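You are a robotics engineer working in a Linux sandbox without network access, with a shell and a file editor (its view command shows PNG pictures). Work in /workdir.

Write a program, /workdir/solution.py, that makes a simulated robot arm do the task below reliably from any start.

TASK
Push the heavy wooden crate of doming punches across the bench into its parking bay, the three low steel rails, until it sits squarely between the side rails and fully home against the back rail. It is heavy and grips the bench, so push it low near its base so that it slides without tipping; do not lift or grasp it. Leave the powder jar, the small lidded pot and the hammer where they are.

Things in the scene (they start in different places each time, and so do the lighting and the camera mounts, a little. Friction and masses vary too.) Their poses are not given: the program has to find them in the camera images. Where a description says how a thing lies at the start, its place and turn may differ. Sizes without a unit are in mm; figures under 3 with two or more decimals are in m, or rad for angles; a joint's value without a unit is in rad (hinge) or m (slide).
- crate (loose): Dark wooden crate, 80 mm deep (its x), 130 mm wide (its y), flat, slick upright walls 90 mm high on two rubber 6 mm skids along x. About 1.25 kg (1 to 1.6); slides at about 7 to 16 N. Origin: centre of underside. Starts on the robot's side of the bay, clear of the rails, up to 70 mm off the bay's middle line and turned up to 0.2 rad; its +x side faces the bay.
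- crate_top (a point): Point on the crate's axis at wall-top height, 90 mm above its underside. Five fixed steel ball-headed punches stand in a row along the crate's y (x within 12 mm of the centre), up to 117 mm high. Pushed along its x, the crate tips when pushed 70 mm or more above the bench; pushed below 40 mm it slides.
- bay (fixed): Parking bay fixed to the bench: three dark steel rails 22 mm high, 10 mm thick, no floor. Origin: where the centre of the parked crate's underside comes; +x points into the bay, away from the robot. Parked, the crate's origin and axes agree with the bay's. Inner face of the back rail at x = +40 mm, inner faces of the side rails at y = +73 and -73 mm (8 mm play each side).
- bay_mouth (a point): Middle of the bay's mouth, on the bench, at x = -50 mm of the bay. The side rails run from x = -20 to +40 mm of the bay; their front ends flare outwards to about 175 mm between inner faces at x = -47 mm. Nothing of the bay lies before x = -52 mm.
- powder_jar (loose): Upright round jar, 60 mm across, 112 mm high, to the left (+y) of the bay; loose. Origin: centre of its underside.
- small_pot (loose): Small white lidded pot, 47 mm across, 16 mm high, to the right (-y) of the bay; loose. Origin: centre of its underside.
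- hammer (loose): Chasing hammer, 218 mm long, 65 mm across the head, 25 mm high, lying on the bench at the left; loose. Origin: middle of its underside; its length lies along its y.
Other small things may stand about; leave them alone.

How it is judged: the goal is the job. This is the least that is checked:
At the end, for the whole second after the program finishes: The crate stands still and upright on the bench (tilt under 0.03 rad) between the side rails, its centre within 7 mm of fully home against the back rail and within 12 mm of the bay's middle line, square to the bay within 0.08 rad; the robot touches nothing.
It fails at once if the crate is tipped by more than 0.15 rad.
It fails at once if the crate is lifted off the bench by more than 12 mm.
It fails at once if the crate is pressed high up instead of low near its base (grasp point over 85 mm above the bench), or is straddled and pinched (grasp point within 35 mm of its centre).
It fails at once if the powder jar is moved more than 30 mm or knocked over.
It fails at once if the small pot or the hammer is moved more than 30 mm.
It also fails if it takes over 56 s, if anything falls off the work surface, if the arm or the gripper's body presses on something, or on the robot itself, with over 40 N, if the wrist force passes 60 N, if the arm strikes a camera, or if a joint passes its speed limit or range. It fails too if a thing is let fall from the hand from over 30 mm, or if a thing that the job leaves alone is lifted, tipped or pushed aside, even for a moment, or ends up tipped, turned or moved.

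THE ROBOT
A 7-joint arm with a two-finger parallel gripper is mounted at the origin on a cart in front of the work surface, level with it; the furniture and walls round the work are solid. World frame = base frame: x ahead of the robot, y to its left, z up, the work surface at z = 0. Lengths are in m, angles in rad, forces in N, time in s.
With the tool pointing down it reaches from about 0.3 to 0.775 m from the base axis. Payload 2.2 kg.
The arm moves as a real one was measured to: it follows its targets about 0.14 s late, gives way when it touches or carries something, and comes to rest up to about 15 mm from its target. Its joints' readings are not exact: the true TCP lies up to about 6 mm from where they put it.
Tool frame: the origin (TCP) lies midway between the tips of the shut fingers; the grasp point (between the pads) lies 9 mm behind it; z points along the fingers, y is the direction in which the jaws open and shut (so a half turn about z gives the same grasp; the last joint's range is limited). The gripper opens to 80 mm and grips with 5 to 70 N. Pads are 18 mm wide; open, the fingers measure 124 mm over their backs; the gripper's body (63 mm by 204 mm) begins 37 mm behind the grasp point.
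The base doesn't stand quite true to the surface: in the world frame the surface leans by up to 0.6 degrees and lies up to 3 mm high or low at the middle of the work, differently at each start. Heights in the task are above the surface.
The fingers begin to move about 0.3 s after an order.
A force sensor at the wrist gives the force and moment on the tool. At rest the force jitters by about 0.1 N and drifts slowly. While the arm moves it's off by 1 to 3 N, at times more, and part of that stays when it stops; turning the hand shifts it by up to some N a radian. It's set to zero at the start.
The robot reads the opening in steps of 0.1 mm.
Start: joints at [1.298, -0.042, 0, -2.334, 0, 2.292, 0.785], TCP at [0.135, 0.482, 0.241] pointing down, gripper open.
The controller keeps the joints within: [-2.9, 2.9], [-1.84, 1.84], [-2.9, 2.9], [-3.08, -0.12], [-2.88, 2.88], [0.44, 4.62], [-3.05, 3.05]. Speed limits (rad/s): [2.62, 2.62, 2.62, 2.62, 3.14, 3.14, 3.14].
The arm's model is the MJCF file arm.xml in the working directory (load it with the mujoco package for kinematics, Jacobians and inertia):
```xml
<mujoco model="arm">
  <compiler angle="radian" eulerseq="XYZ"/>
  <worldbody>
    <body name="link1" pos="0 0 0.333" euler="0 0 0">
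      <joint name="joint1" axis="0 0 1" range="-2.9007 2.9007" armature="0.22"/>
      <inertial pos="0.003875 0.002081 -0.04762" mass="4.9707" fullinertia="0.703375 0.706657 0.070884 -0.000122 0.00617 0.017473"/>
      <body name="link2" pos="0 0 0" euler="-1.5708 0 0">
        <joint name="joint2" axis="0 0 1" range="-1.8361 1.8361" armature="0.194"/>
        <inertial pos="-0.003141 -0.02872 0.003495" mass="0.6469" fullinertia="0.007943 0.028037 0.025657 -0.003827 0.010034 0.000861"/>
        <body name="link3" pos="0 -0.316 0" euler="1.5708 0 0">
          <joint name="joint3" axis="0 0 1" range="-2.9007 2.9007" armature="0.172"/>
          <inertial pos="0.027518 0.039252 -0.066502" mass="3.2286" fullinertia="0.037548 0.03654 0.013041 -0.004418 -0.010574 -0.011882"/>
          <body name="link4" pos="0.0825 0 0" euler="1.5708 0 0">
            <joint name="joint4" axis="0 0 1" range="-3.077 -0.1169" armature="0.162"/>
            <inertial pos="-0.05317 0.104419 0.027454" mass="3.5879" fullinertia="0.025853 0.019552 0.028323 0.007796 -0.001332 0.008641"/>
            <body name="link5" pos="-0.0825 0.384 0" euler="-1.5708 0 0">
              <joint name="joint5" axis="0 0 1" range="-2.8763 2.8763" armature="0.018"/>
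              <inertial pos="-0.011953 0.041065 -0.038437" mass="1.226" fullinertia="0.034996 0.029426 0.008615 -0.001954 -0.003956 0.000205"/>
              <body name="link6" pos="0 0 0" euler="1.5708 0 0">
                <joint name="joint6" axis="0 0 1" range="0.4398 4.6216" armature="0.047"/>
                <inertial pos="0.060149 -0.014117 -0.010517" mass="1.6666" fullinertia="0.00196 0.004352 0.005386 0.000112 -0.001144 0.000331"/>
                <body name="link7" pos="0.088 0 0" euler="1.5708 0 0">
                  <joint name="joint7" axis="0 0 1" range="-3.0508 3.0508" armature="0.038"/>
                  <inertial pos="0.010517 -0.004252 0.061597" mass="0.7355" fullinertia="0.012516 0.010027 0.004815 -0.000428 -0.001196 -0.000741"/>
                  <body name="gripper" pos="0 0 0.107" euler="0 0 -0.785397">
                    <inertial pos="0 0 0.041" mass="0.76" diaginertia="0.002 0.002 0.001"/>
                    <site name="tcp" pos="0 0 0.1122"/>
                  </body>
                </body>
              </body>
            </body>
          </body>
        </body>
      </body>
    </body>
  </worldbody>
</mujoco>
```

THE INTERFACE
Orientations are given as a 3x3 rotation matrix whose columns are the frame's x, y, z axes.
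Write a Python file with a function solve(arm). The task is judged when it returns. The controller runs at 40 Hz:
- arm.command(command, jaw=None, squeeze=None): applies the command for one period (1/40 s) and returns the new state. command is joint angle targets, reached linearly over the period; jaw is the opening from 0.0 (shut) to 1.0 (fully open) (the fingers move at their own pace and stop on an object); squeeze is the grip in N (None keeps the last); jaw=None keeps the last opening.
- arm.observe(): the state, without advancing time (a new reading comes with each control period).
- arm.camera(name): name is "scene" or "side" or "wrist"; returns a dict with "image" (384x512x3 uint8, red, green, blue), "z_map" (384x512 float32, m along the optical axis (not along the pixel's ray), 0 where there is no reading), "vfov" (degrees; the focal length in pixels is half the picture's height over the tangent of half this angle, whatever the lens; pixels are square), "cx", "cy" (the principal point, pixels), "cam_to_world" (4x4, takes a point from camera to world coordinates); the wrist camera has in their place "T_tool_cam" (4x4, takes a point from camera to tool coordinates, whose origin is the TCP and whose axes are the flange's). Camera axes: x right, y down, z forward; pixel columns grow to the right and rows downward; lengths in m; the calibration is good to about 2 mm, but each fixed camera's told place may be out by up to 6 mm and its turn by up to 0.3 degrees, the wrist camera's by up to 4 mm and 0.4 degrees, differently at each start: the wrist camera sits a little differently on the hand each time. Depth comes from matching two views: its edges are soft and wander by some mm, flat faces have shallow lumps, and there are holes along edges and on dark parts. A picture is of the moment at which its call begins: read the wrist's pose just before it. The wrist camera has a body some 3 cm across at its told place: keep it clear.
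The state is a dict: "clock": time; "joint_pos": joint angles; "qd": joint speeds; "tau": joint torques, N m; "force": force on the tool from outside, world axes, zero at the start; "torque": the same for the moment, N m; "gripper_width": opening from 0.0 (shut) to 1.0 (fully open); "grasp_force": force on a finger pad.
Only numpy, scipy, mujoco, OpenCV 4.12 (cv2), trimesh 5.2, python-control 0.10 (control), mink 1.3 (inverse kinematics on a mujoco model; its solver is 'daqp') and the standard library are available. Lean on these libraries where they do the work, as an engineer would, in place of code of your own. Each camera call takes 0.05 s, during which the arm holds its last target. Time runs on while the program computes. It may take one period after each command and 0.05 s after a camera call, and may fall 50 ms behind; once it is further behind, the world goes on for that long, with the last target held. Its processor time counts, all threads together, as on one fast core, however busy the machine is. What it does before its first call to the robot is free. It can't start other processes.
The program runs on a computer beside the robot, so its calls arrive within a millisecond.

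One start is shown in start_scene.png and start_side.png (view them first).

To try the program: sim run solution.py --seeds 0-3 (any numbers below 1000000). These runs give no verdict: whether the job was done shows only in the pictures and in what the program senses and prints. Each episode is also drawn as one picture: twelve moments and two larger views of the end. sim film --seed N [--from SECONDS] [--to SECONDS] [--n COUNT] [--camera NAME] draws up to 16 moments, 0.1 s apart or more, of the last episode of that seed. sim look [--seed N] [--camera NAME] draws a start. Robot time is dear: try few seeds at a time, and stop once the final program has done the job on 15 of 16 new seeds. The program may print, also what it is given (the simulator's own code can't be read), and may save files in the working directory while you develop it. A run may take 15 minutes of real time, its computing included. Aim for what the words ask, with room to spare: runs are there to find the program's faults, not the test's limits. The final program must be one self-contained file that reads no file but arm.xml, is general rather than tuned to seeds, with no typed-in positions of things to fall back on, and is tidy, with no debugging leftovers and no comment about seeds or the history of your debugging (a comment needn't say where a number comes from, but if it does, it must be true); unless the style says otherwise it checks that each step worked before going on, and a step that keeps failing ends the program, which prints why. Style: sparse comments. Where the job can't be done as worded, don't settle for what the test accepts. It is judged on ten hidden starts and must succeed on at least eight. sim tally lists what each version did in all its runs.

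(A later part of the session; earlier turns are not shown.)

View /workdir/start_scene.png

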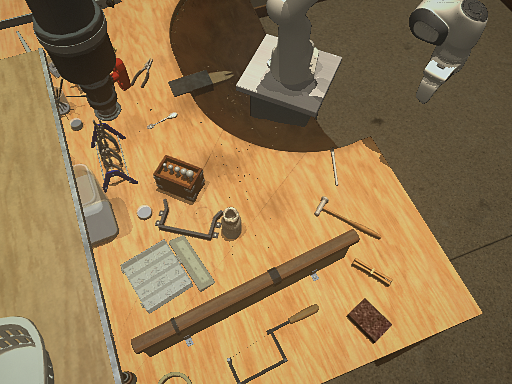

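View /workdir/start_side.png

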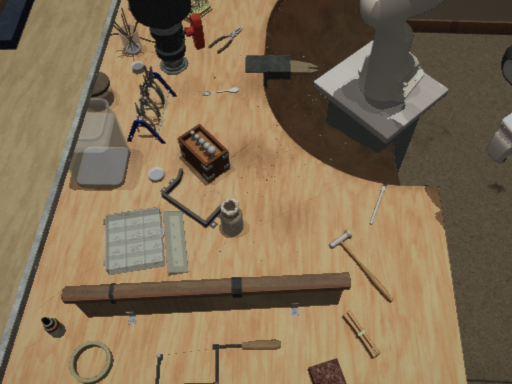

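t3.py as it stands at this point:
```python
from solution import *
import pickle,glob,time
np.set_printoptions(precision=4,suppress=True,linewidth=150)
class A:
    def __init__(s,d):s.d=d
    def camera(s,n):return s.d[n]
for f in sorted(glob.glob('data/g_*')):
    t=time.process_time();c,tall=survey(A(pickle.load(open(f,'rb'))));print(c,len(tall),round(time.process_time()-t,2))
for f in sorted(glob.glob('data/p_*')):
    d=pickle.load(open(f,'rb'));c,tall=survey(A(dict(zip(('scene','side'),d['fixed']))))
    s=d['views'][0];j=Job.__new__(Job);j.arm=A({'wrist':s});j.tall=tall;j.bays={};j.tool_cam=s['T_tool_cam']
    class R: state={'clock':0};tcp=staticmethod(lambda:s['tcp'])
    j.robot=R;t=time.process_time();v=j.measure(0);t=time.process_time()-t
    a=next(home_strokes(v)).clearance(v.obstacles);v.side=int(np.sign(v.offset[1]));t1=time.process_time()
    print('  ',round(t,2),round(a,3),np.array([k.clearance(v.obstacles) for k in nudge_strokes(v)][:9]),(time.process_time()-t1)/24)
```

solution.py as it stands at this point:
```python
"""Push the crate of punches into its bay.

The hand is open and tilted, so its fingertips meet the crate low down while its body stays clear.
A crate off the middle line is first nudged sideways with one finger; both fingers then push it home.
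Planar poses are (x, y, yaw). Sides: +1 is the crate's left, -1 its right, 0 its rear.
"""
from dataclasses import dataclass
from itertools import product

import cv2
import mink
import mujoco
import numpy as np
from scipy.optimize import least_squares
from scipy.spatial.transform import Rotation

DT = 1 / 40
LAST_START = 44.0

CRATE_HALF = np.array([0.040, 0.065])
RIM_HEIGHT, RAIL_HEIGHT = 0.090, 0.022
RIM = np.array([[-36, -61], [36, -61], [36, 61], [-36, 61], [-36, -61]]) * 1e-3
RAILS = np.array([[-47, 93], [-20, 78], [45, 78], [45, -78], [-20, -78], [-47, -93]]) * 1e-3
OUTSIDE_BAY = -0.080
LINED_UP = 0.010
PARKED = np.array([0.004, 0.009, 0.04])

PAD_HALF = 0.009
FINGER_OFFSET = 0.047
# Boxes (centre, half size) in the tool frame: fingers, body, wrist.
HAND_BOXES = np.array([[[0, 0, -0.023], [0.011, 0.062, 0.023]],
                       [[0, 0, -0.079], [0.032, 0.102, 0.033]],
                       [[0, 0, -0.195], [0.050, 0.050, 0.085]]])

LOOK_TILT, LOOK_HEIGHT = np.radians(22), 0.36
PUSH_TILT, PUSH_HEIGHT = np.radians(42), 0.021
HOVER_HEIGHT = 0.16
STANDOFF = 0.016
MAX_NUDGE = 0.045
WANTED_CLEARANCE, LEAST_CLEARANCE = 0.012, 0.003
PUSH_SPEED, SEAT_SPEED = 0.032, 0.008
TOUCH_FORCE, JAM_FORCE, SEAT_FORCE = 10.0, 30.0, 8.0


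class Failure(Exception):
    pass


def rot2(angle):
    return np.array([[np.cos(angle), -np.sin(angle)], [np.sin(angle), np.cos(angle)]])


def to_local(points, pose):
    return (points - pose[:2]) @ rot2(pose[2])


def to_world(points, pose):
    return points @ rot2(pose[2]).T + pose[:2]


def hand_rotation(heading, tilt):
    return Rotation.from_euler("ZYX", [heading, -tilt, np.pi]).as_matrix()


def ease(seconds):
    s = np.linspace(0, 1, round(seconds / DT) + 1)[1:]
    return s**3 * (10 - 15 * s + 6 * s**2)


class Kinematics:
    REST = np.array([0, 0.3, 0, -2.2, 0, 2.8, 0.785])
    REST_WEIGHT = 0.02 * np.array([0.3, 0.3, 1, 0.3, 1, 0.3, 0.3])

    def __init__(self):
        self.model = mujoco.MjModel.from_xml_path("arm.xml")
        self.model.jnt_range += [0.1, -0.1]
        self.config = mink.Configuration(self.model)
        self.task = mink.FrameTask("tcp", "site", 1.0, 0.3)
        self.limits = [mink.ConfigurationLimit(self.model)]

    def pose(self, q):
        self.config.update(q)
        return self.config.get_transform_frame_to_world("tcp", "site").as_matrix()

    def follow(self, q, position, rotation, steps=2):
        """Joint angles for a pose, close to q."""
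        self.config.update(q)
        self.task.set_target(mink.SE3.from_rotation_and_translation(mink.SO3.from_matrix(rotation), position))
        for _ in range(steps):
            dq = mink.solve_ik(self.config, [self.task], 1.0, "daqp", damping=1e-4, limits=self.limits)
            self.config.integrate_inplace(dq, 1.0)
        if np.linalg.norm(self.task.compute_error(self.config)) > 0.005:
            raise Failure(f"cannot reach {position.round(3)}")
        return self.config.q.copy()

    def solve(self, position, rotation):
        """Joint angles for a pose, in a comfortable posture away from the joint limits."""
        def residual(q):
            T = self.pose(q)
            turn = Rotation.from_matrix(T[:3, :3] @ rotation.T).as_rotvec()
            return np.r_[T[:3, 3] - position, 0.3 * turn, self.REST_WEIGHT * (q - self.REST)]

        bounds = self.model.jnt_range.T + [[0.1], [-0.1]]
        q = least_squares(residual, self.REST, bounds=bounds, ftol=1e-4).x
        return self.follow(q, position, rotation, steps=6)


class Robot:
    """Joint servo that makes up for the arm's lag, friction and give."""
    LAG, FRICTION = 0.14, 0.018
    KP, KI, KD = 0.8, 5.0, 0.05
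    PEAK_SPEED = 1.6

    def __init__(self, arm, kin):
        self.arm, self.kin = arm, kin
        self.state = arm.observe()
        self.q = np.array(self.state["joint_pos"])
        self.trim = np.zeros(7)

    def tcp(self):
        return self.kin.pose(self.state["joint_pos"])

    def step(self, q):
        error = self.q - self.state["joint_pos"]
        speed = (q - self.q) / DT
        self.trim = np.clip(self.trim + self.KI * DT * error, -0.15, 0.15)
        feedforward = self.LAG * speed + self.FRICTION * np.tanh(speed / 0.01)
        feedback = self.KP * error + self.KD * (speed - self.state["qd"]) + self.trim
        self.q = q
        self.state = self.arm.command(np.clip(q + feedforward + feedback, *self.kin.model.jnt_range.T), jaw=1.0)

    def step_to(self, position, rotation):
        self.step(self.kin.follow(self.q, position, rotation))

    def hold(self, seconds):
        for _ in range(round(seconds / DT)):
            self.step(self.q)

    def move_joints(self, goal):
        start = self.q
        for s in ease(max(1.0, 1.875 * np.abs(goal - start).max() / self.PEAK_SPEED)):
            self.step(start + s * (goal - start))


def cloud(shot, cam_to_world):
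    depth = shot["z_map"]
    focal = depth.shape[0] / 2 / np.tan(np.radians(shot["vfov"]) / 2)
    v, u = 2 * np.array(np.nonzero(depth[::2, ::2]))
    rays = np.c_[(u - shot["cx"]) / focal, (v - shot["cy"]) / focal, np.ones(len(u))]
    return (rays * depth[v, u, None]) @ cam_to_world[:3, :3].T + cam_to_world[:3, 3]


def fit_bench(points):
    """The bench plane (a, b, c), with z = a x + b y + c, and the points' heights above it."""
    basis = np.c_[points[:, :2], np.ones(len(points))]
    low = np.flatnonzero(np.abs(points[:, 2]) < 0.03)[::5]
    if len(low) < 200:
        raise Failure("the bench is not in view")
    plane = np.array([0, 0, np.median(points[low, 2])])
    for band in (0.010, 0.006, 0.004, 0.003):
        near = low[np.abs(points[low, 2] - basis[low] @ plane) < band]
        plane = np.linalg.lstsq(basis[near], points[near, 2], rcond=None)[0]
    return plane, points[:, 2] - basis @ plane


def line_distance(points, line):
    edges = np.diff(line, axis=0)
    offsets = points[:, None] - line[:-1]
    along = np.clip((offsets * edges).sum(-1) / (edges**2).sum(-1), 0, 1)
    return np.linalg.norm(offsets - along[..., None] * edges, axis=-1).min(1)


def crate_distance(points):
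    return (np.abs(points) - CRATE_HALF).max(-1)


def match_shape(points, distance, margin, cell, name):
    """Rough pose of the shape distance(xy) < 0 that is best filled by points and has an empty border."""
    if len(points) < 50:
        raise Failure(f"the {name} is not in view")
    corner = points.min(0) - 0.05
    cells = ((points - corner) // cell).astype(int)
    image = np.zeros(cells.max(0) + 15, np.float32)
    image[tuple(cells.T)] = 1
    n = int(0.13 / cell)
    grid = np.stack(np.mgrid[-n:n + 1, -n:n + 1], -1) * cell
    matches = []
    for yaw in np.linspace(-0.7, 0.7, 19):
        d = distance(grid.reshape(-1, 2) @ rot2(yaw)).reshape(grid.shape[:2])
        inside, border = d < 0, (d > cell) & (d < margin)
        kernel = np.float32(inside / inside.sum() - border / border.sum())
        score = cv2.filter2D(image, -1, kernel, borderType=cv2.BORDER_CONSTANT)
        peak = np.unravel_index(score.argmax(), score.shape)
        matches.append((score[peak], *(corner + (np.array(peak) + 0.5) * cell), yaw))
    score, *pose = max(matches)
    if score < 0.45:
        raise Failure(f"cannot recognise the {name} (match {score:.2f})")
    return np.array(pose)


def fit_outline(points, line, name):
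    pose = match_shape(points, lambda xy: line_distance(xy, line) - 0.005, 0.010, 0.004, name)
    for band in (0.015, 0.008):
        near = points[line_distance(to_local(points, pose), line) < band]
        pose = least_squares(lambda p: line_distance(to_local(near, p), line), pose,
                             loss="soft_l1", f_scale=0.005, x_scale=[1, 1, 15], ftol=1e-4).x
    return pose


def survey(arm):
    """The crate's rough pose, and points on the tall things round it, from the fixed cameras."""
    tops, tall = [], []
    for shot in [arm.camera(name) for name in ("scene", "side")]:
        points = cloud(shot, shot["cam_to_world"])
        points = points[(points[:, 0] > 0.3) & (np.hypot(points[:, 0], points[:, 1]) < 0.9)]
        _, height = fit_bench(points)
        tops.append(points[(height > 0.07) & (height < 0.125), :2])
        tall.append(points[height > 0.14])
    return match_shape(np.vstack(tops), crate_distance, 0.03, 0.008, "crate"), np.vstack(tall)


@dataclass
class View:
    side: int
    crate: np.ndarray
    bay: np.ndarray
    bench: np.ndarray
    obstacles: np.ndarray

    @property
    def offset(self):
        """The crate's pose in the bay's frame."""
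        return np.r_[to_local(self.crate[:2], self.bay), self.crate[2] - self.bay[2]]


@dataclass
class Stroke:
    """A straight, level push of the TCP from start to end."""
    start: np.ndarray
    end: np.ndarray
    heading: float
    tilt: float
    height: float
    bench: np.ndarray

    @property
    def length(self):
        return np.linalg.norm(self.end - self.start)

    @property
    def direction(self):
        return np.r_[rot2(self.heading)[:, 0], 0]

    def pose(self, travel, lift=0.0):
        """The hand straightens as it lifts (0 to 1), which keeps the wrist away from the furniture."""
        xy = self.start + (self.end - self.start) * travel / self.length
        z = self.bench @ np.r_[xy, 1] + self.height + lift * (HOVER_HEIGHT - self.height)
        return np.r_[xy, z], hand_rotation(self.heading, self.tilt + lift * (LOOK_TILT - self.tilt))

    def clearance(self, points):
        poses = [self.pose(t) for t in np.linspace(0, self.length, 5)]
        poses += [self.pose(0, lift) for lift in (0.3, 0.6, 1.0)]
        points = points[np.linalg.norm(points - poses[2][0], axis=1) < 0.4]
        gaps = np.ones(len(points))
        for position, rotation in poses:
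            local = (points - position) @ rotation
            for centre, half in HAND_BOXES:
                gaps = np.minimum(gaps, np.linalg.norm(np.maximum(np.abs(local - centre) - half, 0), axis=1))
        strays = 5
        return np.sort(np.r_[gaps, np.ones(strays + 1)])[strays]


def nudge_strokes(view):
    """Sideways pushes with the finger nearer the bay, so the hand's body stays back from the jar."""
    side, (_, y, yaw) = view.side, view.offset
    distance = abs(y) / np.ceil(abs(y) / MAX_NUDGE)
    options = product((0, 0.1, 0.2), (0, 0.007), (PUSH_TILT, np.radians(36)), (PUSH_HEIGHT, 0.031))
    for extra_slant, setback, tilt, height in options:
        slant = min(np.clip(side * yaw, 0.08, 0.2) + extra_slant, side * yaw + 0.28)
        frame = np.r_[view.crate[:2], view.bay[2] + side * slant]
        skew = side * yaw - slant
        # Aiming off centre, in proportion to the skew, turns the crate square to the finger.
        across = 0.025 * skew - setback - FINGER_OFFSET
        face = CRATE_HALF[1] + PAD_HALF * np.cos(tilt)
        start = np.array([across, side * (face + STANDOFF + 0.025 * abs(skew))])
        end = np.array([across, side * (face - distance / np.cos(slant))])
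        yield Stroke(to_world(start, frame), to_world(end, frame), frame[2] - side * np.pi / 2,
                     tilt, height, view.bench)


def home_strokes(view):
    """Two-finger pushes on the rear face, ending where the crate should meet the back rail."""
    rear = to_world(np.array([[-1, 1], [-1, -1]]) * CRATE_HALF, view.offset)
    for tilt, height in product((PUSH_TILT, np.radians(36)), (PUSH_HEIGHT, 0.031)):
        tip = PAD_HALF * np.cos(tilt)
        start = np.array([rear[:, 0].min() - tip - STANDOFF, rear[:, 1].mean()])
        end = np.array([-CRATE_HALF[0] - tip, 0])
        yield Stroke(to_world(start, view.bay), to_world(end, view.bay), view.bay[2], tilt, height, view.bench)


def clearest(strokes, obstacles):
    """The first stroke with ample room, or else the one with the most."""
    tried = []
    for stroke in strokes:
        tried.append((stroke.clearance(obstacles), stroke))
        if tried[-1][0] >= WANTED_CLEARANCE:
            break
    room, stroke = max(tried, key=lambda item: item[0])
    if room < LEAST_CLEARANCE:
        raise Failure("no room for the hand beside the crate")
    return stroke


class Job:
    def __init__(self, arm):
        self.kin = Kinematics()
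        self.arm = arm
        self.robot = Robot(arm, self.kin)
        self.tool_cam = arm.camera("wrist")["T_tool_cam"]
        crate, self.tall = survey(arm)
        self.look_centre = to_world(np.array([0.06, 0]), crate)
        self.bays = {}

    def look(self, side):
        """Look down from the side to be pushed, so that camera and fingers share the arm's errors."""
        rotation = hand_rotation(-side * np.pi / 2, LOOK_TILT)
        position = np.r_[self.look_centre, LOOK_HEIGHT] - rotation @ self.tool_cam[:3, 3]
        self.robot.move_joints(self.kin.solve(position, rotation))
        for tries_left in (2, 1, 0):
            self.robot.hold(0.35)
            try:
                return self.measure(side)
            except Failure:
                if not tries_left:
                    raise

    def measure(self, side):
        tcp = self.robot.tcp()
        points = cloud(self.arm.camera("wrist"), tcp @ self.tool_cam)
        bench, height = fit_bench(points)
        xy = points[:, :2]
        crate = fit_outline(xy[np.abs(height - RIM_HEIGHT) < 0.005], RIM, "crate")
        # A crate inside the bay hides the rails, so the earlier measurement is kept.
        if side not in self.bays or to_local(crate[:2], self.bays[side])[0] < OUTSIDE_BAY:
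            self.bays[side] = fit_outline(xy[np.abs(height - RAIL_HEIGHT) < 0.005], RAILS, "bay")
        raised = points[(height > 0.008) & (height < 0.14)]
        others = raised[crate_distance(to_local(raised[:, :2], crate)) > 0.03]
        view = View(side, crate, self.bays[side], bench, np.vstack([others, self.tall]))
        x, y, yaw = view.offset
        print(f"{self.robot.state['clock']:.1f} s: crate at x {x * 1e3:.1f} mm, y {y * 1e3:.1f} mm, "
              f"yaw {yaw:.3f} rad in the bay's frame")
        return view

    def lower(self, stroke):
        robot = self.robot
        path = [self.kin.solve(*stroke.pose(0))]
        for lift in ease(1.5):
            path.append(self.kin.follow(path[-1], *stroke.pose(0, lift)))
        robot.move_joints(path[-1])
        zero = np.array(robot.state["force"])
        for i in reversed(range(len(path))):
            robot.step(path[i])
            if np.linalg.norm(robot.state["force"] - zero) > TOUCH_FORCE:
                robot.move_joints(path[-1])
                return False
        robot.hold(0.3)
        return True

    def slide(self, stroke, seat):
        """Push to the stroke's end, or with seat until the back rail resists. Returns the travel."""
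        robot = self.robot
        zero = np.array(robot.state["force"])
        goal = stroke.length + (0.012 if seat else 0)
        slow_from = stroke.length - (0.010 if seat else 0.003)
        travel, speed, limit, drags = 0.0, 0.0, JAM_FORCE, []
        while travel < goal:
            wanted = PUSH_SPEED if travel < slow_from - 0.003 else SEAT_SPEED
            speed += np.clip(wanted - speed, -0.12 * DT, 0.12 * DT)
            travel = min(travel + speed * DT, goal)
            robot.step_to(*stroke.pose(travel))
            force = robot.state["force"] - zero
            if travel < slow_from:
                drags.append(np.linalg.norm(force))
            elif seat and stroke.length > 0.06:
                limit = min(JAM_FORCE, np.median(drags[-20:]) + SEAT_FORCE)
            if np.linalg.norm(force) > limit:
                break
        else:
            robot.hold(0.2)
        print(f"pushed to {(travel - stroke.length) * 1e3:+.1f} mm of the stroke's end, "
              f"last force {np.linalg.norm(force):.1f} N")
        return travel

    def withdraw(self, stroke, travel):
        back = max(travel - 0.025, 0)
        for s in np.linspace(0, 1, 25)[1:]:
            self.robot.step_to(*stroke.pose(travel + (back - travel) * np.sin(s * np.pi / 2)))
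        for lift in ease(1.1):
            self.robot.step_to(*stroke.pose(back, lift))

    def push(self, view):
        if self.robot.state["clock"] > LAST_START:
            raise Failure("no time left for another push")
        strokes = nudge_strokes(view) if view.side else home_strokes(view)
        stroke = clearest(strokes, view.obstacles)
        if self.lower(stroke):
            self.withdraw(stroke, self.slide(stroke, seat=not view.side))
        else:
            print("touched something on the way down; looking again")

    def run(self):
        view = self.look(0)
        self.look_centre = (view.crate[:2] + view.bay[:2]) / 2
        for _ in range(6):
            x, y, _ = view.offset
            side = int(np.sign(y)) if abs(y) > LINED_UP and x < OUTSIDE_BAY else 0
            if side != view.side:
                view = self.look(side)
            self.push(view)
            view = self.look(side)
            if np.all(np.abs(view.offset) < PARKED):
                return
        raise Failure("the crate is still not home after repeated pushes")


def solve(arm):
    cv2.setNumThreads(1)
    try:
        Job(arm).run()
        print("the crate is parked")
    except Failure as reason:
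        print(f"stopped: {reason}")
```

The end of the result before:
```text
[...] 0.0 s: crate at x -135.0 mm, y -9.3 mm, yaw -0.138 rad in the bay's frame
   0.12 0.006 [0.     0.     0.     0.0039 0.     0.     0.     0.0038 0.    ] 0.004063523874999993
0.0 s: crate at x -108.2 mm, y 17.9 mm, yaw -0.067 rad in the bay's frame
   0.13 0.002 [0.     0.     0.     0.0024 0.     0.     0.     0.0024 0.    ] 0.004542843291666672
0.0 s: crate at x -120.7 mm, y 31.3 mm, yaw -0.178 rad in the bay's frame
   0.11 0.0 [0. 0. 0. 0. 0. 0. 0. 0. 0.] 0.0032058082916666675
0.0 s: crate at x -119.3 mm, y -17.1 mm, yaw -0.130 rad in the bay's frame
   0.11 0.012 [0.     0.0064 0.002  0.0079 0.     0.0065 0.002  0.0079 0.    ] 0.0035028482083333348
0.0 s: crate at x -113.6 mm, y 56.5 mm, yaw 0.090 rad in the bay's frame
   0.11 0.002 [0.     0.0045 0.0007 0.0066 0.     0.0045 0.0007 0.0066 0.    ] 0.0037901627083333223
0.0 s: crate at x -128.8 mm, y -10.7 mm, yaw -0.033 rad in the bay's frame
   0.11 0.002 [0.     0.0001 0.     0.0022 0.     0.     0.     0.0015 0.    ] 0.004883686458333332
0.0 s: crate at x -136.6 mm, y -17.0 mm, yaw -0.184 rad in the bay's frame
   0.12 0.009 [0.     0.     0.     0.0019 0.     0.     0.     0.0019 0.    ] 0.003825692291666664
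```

```bash
cd /workdir; cat > t4.py <<'E'
from solution import *
import pickle,glob,time
import matplotlib; matplotlib.use('Agg'); import matplotlib.pyplot as plt
class A:
    def __init__(s,d):s.d=d
    def camera(s,n):return s.d[n]
fig,ax=plt.subplots(4,4,figsize=(20,20));ax=ax.flat
for f in sorted(glob.glob('data/p_*')):
  d=pickle.load(open(f,'rb'));c,tall=survey(A(dict(zip(('scene','side'),d['fixed']))))
  for i,s in enumerate(d['views']):
    j=Job.__new__(Job);j.arm=A({'wrist':s});j.tall=tall;j.bays={};j.tool_cam=s['T_tool_cam']
    class R: state={'clock':0};tcp=staticmethod(lambda:s['tcp'])
    j.robot=R;v=j.measure(0);a=next(ax)
    if i: v.side=int(np.sign(v.offset[1]))
    k=next(nudge_strokes(v) if i else home_strokes(v))
    o=v.obstacles;a.scatter(o[:,0],o[:,1],c=o[:,2],s=3,vmin=0,vmax=.14,cmap='turbo');a.plot(*to_world(RIM,v.crate).T,'k')
    for t in (0,k.length):
        p,Rm=k.pose(t);b=np.array([[.032,-.102,-.046],[.032,.102,-.046],[-.032,.102,-.112],[-.032,-.102,-.112],[.032,-.102,-.046]])@Rm.T+p;a.plot(b[:,0],b[:,1],'m')
        b=np.array([[.009,y,0] for y in(-.054,-.04,.04,.054)])@Rm.T+p;a.plot(b[:,0],b[:,1],'r.')
    a.set_title(round(k.clearance(o),4));a.axis([v.crate[0]-.2,v.crate[0]+.2,v.crate[1]-.2,v.crate[1]+.2])
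plt.tight_layout();plt.savefig('v.png',dpi=80)
E
python t4.py >/dev/null
```

View /workdir/v.png

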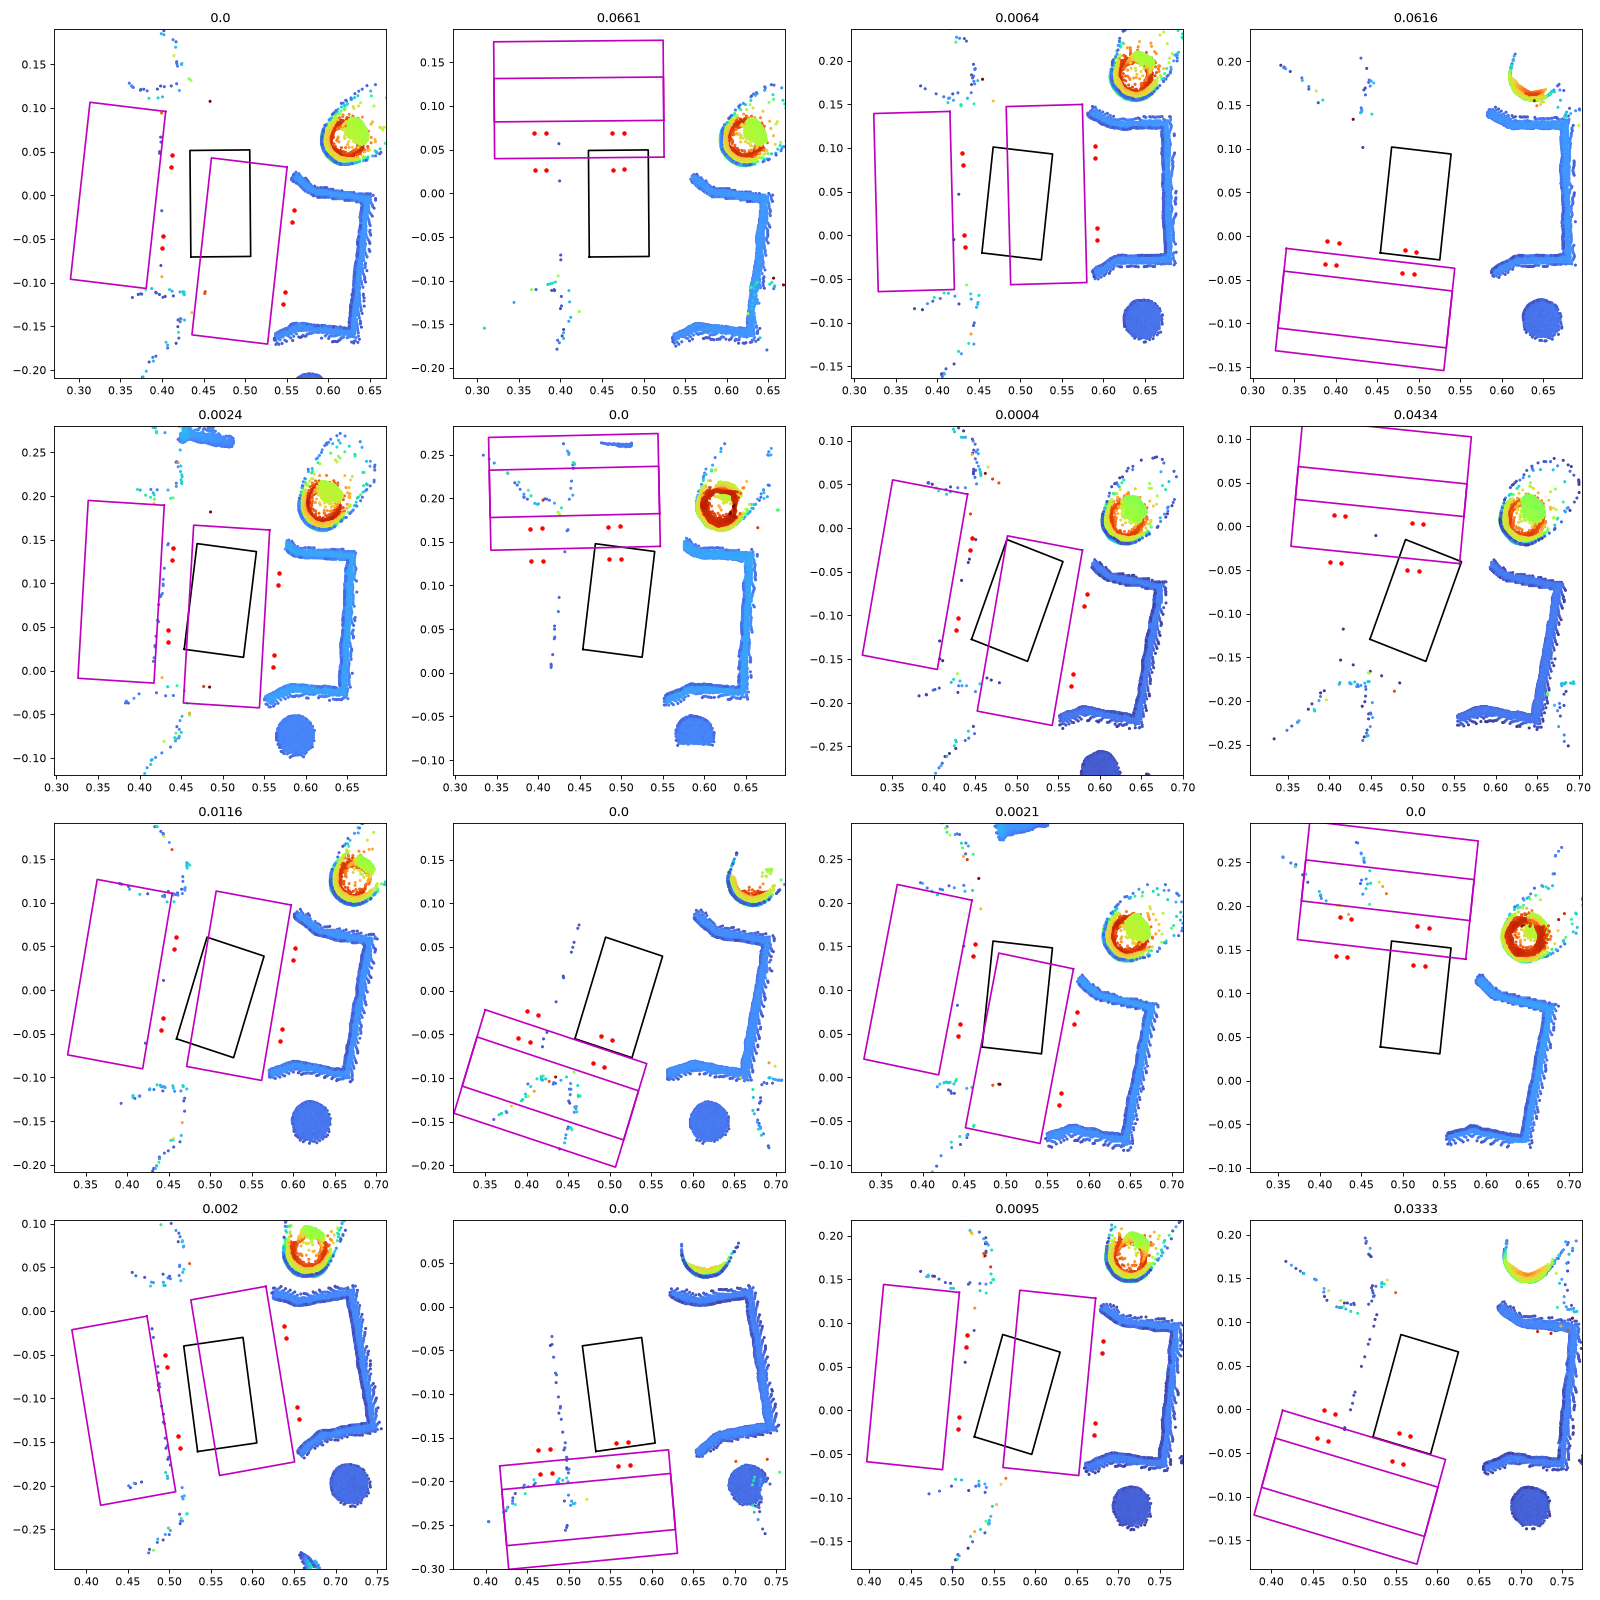

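```bash
cd /workdir; python - <<'E'
s=open('solution.py').read()
s=s.replace("from scipy.spatial.transform","from scipy.spatial import cKDTree\nfrom scipy.spatial.transform")
s=s.replace('''def line_distance(''','''def without_strays(points, radius):
    """Drops the sparse false points that stereo depth leaves along edges."""
    return points[cKDTree(points).query_ball_point(points, radius, return_length=True) >= 8]


def line_distance(''')
s=s.replace("tall.append(points[height > 0.14])","tall.append(without_strays(points[height > 0.14], 0.012))")
s=s.replace('''        crate, self.tall = survey(arm)
''','''        crate, tall = survey(arm)
        self.obstacles = {"tall": tall}
''')
s=s.replace('''        view = View(side, crate, self.bays[side], bench, np.vstack([others, self.tall]))
''','''        self.obstacles[side] = without_strays(others, 0.004)
        view = View(side, crate, self.bays[side], bench)
''')
s=s.replace("    obstacles: np.ndarray\n","")
s=s.replace("clearest(strokes, view.obstacles)","clearest(strokes, np.vstack(list(self.obstacles.values())))")
s=s.replace('''        strays = 5
        return np.sort(np.r_[gaps, np.ones(strays + 1)])[strays]
''','''        return gaps.min(initial=1.0)
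''')
s=s.replace("np.radians(36)), (PUSH_HEIGHT, 0.031))\n    for extra","np.radians(36)), (0.025, 0.032))\n    for extra")
open('solution.py','w').write(s)
for f in('t3.py','t4.py'):
    t=open(f).read().replace("j.tall=tall","j.obstacles={'t':tall}").replace("v.obstacles","np.vstack(list(j.obstacles.values()))");open(f,'w').write(t)
E
python t3.py | tail -16
cat > dbg_tail.py <<'E'

import pickle as _pk
_L=[];_EV=[]
_step=Robot.step
def _s(self,q):
    _step(self,q);st=self.state
    _L.append(np.r_[st['clock'],q,st['joint_pos'],self.trim,st['force'],st['torque']])
Robot.step=_s
_cl=clearest
def clearest(strokes,obs):
    k=_cl(strokes,obs);print('  stroke',round(k.heading,2),round(k.tilt,2),k.height,'room',round(k.clearance(obs),3));_EV.append((len(_L),dict(vars(k))));return k
_solve=solve
def solve(arm):
    _solve(arm)
    n=f"data/l_{_EV[0][1]['start'][0]:.3f}_{_EV[0][1]['start'][1]:.3f}.pkl" if _EV else 'data/l_none.pkl'
    _pk.dump((np.array(_L),_EV),open(n,'wb'));print(n)
E
cat solution.py dbg_tail.py > dbg.py; sim run dbg.py --seeds 0-1
```

```text
0.0 s: crate at x -128.8 mm, y 51.4 mm, yaw 0.125 rad in the bay's frame
   0.14 0.02 [0.0675 0.0675 0.0668 0.0675 0.0713 0.0745 0.0705 0.0745 0.0749] 0.0025136386249999996
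0.0 s: crate at x -135.0 mm, y -9.3 mm, yaw -0.138 rad in the bay's frame
   0.14 0.021 [0.0629 0.0665 0.0636 0.0677 0.0682 0.0715 0.0688 0.0726 0.0741] 0.0033303074999999995
0.0 s: crate at x -108.2 mm, y 17.9 mm, yaw -0.067 rad in the bay's frame
   0.15 0.02 [0.0382 0.0429 0.0427 0.0453 0.0382 0.0429 0.0428 0.0477 0.0348] 0.003615577750000006
0.0 s: crate at x -120.7 mm, y 31.3 mm, yaw -0.178 rad in the bay's frame
   0.14 0.02 [0.0449 0.0449 0.0449 0.0449 0.0519 0.0519 0.0519 0.0519 0.0477] 0.002809370208333347
0.0 s: crate at x -119.3 mm, y -17.1 mm, yaw -0.130 rad in the bay's frame
   0.16 0.021 [0.0508 0.0551 0.0519 0.0567 0.0551 0.0591 0.0561 0.0606 0.0604] 0.003342940374999992
0.0 s: crate at x -113.6 mm, y 56.5 mm, yaw 0.090 rad in the bay's frame
   0.13 0.021 [0.038  0.04   0.04   0.04   0.038  0.0427 0.0433 0.047  0.0384] 0.0032146470833333365
0.0 s: crate at x -128.8 mm, y -10.7 mm, yaw -0.033 rad in the bay's frame
   0.14 0.021 [0.0357 0.0355 0.0438 0.0406 0.0329 0.0323 0.0411 0.0376 0.0349] 0.004198535041666655
0.0 s: crate at x -136.6 mm, y -17.0 mm, yaw -0.184 rad in the bay's frame
   0.16 0.02 [0.0673 0.071  0.0677 0.0718 0.0725 0.076  0.0729 0.0767 0.0775] 0.0035923477916666724
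seed 0: ran (26.48 s, 0.46 s of it while the program computed)
  peaks (forces smoothed over 0.04 s; joint_speed as a share of its limit): {'wrist_N': 7.33, 'joint_speed': 0.66}
  printed:
    1.9 s: crate at x -113.6 mm, y 56.6 mm, yaw 0.088 rad in the bay's frame
    4.3 s: crate at x -114.2 mm, y 56.5 mm, yaw 0.097 rad in the bay's frame
      stroke -1.68 0.73 0.025 room 0.035
    pushed to +0.0 mm of the stroke's end, last force 5.7 N
    13.3 s: crate at x -111.3 mm, y 32.4 mm, yaw 0.121 rad in the bay's frame
      stroke -1.65 0.73 0.025 room 0.042
    pushed to +0.0 mm of the stroke's end, last force 5.4 N
    22.4 s: crate at x -107.6 mm, y 4.1 mm, yaw 0.162 rad in the bay's frame
    25.0 s: crate at x -106.8 mm, y 4.0 mm, yaw 0.158 rad in the bay's frame
      stroke -0.2 0.73 0.021 room 0.019
    stopped: cannot reach [0.438 0.046 0.136]
    data/l_0.478_0.187.pkl
seed 1: ran (29.29 s, 0.39 s of it while the program computed)
  peaks (forces smoothed over 0.04 s; joint_speed as a share of its limit): {'wrist_N': 17.88, 'joint_speed': 1.01}
  printed:
    2.2 s: crate at x -128.4 mm, y -10.8 mm, yaw -0.035 rad in the bay's frame
    4.7 s: crate at x -128.3 mm, y -10.1 mm, yaw -0.039 rad in the bay's frame
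      stroke 1.66 0.73 0.025 room 0.031
    pushed to +0.0 mm of the stroke's end, last force 7.8 N
    12.2 s: crate at x -129.1 mm, y -8.4 mm, yaw -0.054 rad in the bay's frame
    14.8 s: crate at x -129.2 mm, y -9.1 mm, yaw -0.050 rad in the bay's frame
      stroke 0.17 0.73 0.021 room 0.016
    pushed to +5.9 mm of the stroke's end, last force 17.8 N
    27.9 s: crate at x 0.2 mm, y -5.6 mm, yaw 0.001 rad in the bay's frame
    the crate is parked
    data/l_0.521_-0.193.pkl
seed 0 drawn, picture: /workdir/pics/film_30_0.png
seed 1 drawn, picture: /workdir/pics/film_30_1.png
2 run
```

```bash
cd /workdir; cat > plog.py <<'E'
from solution import *
import pickle,sys
import matplotlib; matplotlib.use('Agg'); import matplotlib.pyplot as plt
K=Kinematics();fs=sys.argv[1:]
fig,ax=plt.subplots(5,len(fs),figsize=(10*len(fs),16),squeeze=False)
for c,f in enumerate(fs):
    L,EV=pickle.load(open(f,'rb'));t=L[:,0]
    A=np.array([K.pose(q) for q in L[:,1:8]]);B=np.array([K.pose(q) for q in L[:,8:15]])
    ax[0,c].plot(t,L[:,8:15]);ax[0,c].legend(range(1,8))
    ax[1,c].plot(t,(B-A)[:,:3,3]*1e3);ax[1,c].plot(t,A[:,2,3]*100,'k');ax[1,c].set_ylim(-12,18)
    ax[2,c].plot(t,Rotation.from_matrix(B[:,:3,:3]@A[:,:3,:3].transpose(0,2,1)).as_rotvec());ax[2,c].set_ylim(-.05,.05)
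    ax[3,c].plot(t,L[:,22:25]);ax[4,c].plot(t,L[:,15:22])
for a in ax.flat:a.grid()
plt.tight_layout();plt.savefig('v.png',dpi=90)
E
python plog.py data/l_0.478_0.187.pkl data/l_0.521_-0.193.pkl
```

View /workdir/v.png

View /workdir/pics/film_30_1.png

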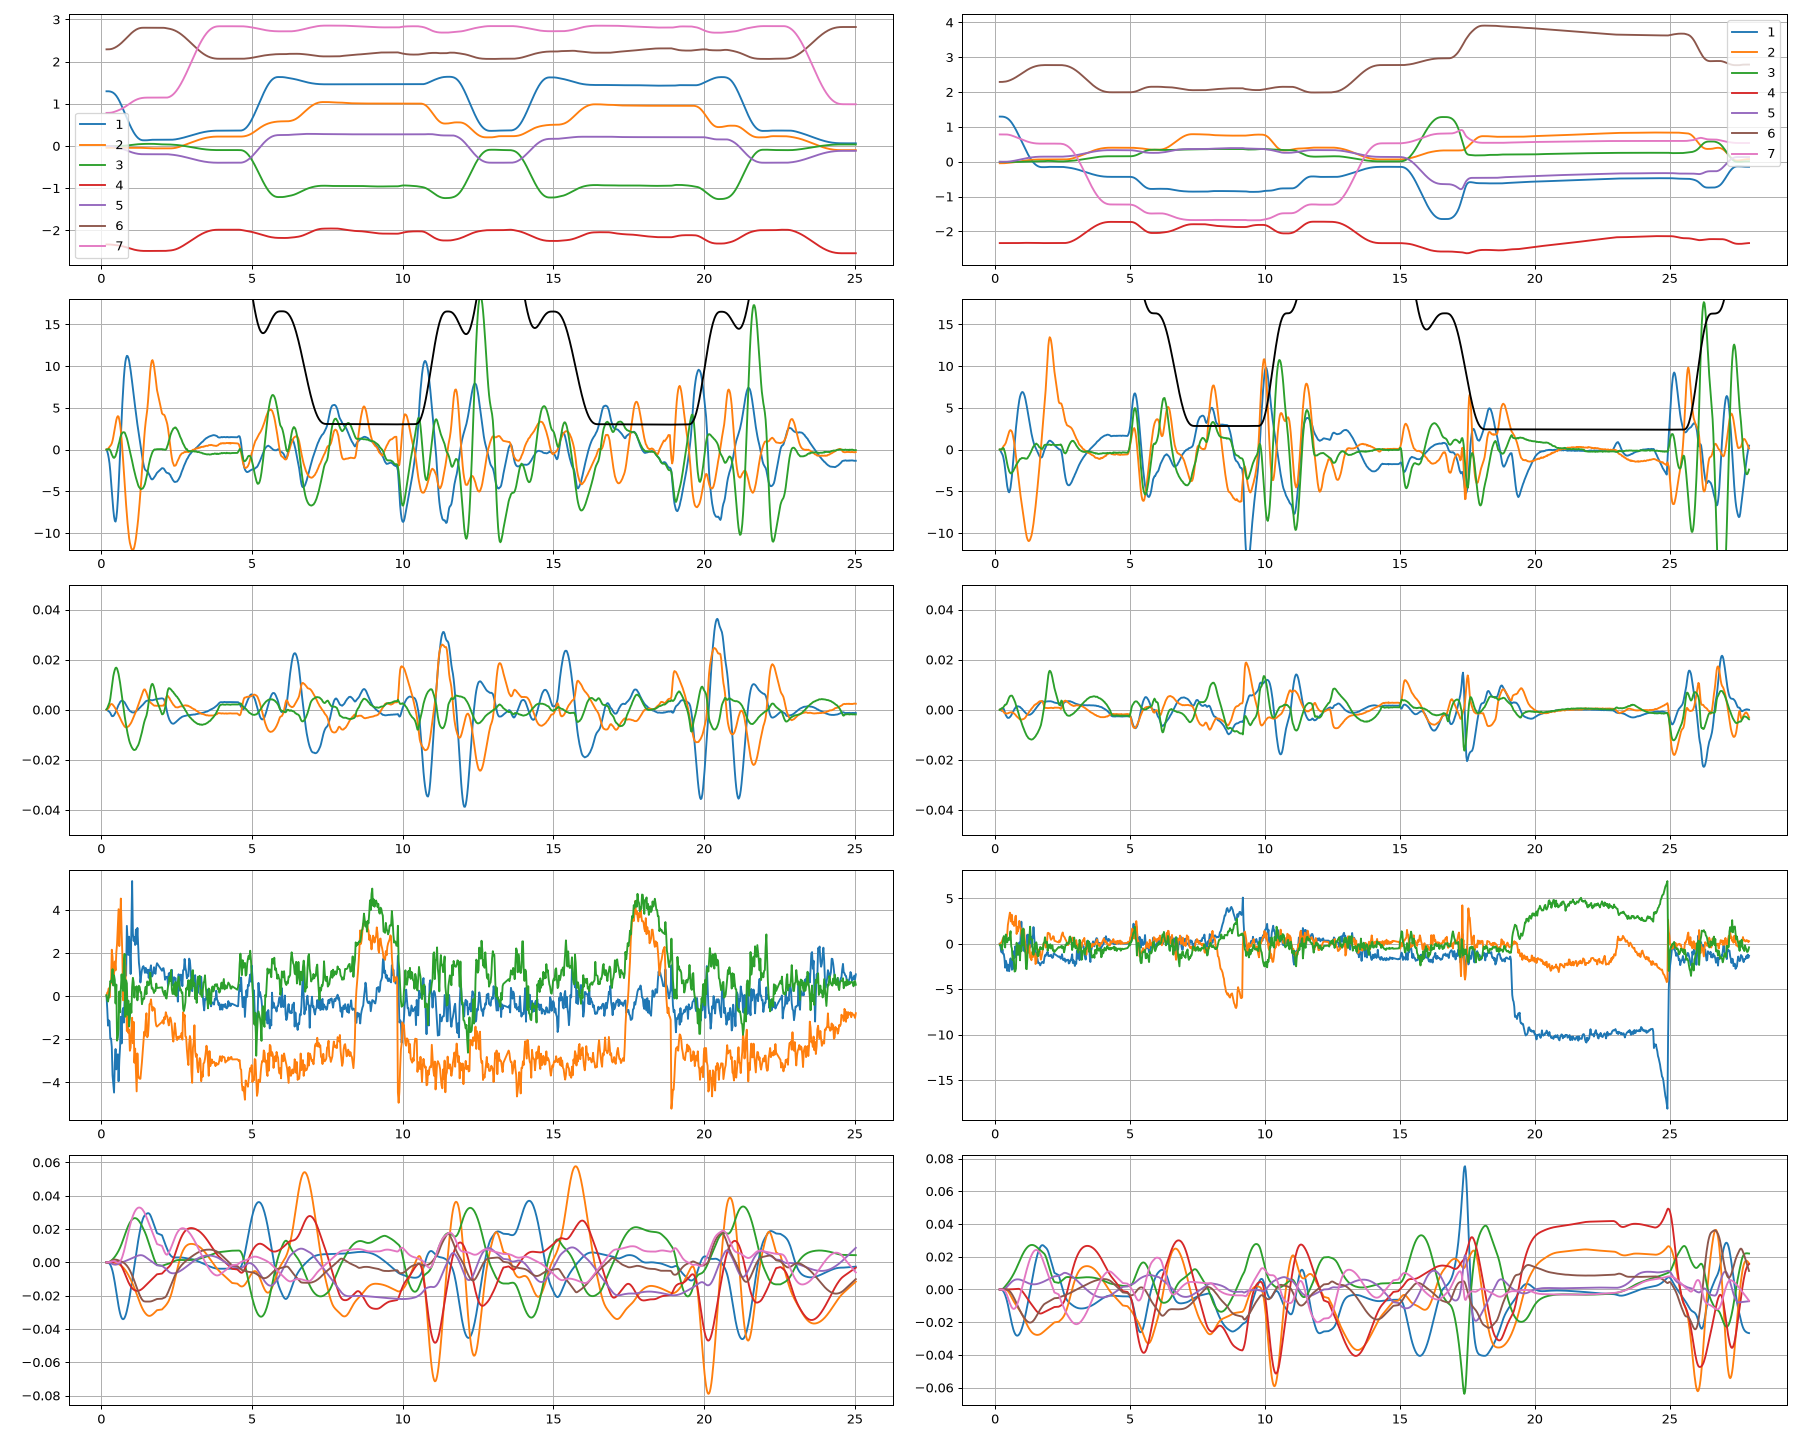

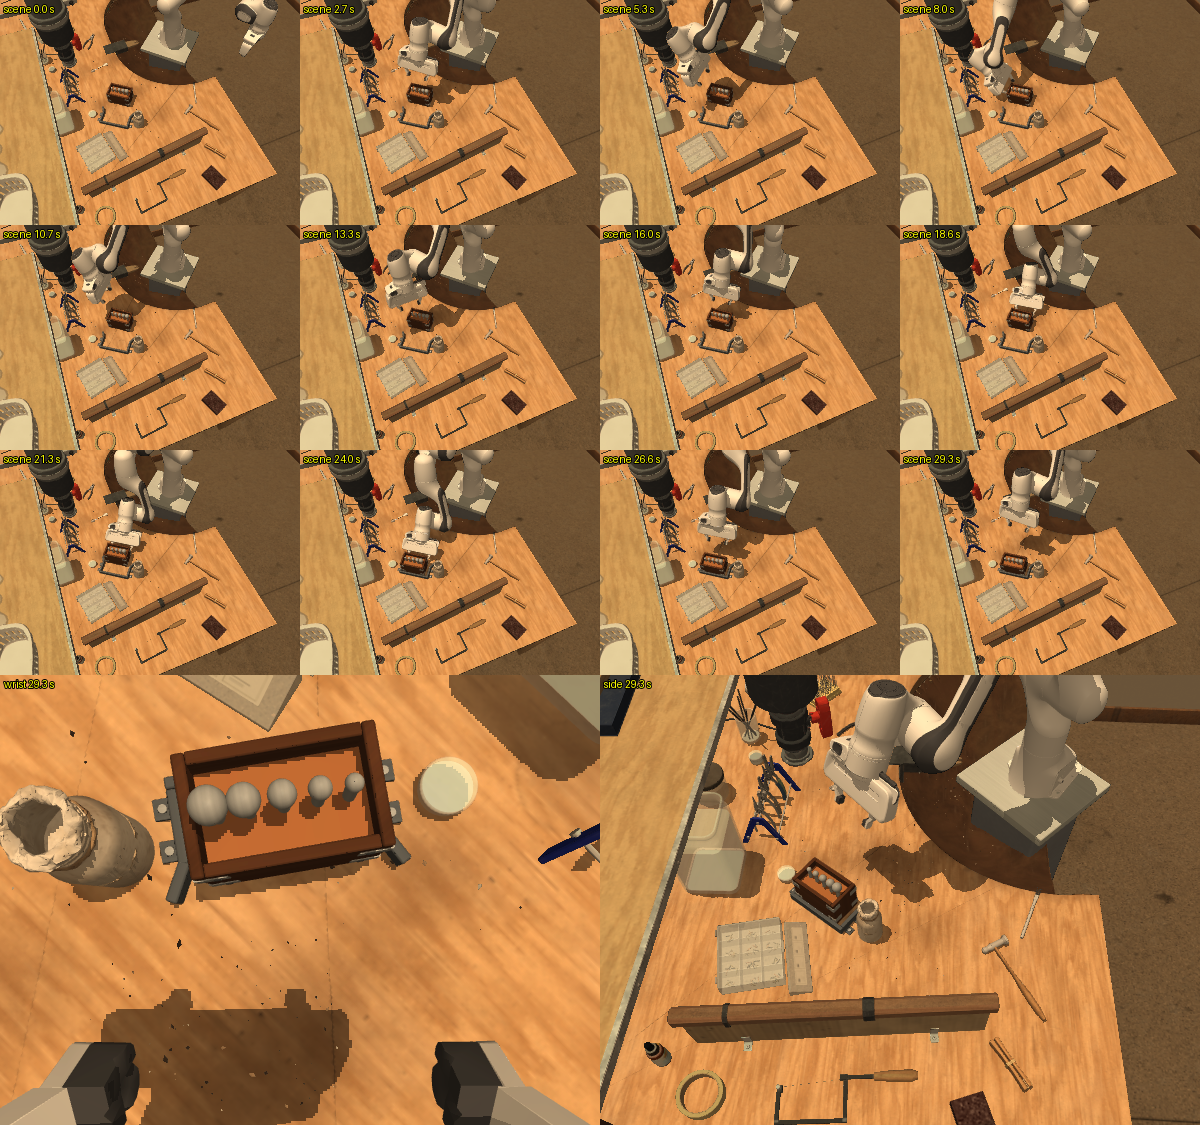

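```bash
cd /workdir; cat > ident.py <<'E'
from solution import *
import pickle,glob
from scipy.signal import savgol_filter as sg
np.set_printoptions(precision=3,suppress=True,linewidth=150)
m=mujoco.MjModel.from_xml_path('arm.xml');d=mujoco.MjData(m)
runs=[]
for f in glob.glob('data/p_*'):
    L=pickle.load(open(f,'rb'))['log'];runs.append((L[:,0],L[:,1:8]+L[:,15:22],L[:,8:15],L[:,22:25]))
for f in glob.glob('data/l_0*'):
    L,_=pickle.load(open(f,'rb'));r,q,tr=L[:,1:8],L[:,8:15],L[:,15:22];qd=np.gradient(q,axis=0)/DT
    v=np.diff(r,axis=0)/DT;c=r[1:]+.14*v+.018*np.tanh(v/.01)+.8*(r[:-1]-q[:-1])+.05*(v-qd[:-1])+tr[1:]
    runs.append((L[1:,0],c,q[1:],L[1:,22:25]))
for delay in (0,.5,1,1.5):
  rows=[];ys=[];data=[]
  for t,c,q,F in runs:
    v=sg(q,5,2,1,DT,axis=0);a=sg(q,7,3,2,DT,axis=0);n=np.arange(len(t));c=np.array([np.interp(n-delay,n,x) for x in c.T]).T
    for i in range(5,len(t)-5):
        if t[i+5]-t[i-5]>10.5*DT or np.linalg.norm(F[i])>4: continue
        d.qpos=q[i];d.qvel=0;mujoco.mj_forward(m,d);M=np.zeros((7,7));mujoco.mj_fullM(m,M,d.qM) if hasattr(d,'qM') and False else None
        Ma=np.zeros(7);mujoco.mj_mulM(m,d,Ma,a[i].copy())
        jp=np.zeros((3,7));jr=jp.copy();mujoco.mj_jacBody(m,d,jp,jr,m.body('gripper').id)
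        e=c[i]-q[i];X=np.c_[np.diag(e),jp.T@jp@e,jr.T@jr@e,-np.diag(v[i]),-jp.T@jp@v[i],-jr.T@jr@v[i],-np.diag(np.sign(v[i])),-np.eye(7)]
        k=abs(v[i])>.02;rows.append(X[k]);ys.append(Ma[k])
  X=np.vstack(rows);y=np.hstack(ys);w=np.linalg.lstsq(X,y,rcond=None)[0]
  print(delay,'res',np.std(y-X@w),np.std(y),'\nK',w[:9],'\nD',w[9:18],'\nfr',w[18:25],'\nbias',w[25:])
E
python ident.py
```

```text
0 res 0.28696437000572117 1.0618318688756097 
K [ 31.302  20.984  29.167  10.684  14.102  17.09    3.459 324.629   7.589] 
D [ 4.671  4.904  4.52   3.131  1.478  1.791  0.466 36.308  1.074] 
fr [0.896 1.021 0.242 0.628 0.354 0.211 0.154] 
bias [-0.212 -0.868 -0.003  0.166  0.017  0.019  0.019]
0.5 res 0.315351224561959 1.0618318688756097 
K [ 35.777  21.72   34.226  13.094  19.039  19.918   4.473 357.228   9.872] 
D [ 4.97   5.158  4.864  3.604  1.784  1.848  0.546 35.654  1.277] 
fr [0.977 1.068 0.307 0.698 0.472 0.264 0.2  ] 
bias [-0.225 -0.953  0.011  0.182  0.024  0.018  0.026]
1 res 0.37894999700522963 1.0618318688756097 
K [ 41.486  22.946  36.68   14.61   22.37   21.909   4.767 387.923  11.324] 
D [ 5.293  5.474  4.743  3.856  1.845  1.771  0.529 34.262  1.317] 
fr [1.075 1.117 0.332 0.749 0.549 0.297 0.22 ] 
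bias [-0.231 -1.04   0.018  0.201  0.031  0.021  0.031]
1.5 res 0.44918800874756903 1.0618318688756097 
K [ 46.327  24.6    37.399  16.237  20.919  22.394   3.377 416.939  11.153] 
D [ 5.344  5.759  4.332  4.033  1.451  1.545  0.352 32.195  1.129] 
fr [1.154 1.167 0.346 0.812 0.513 0.288 0.186] 
bias [-0.232 -1.122  0.025  0.219  0.035  0.027  0.032]
```

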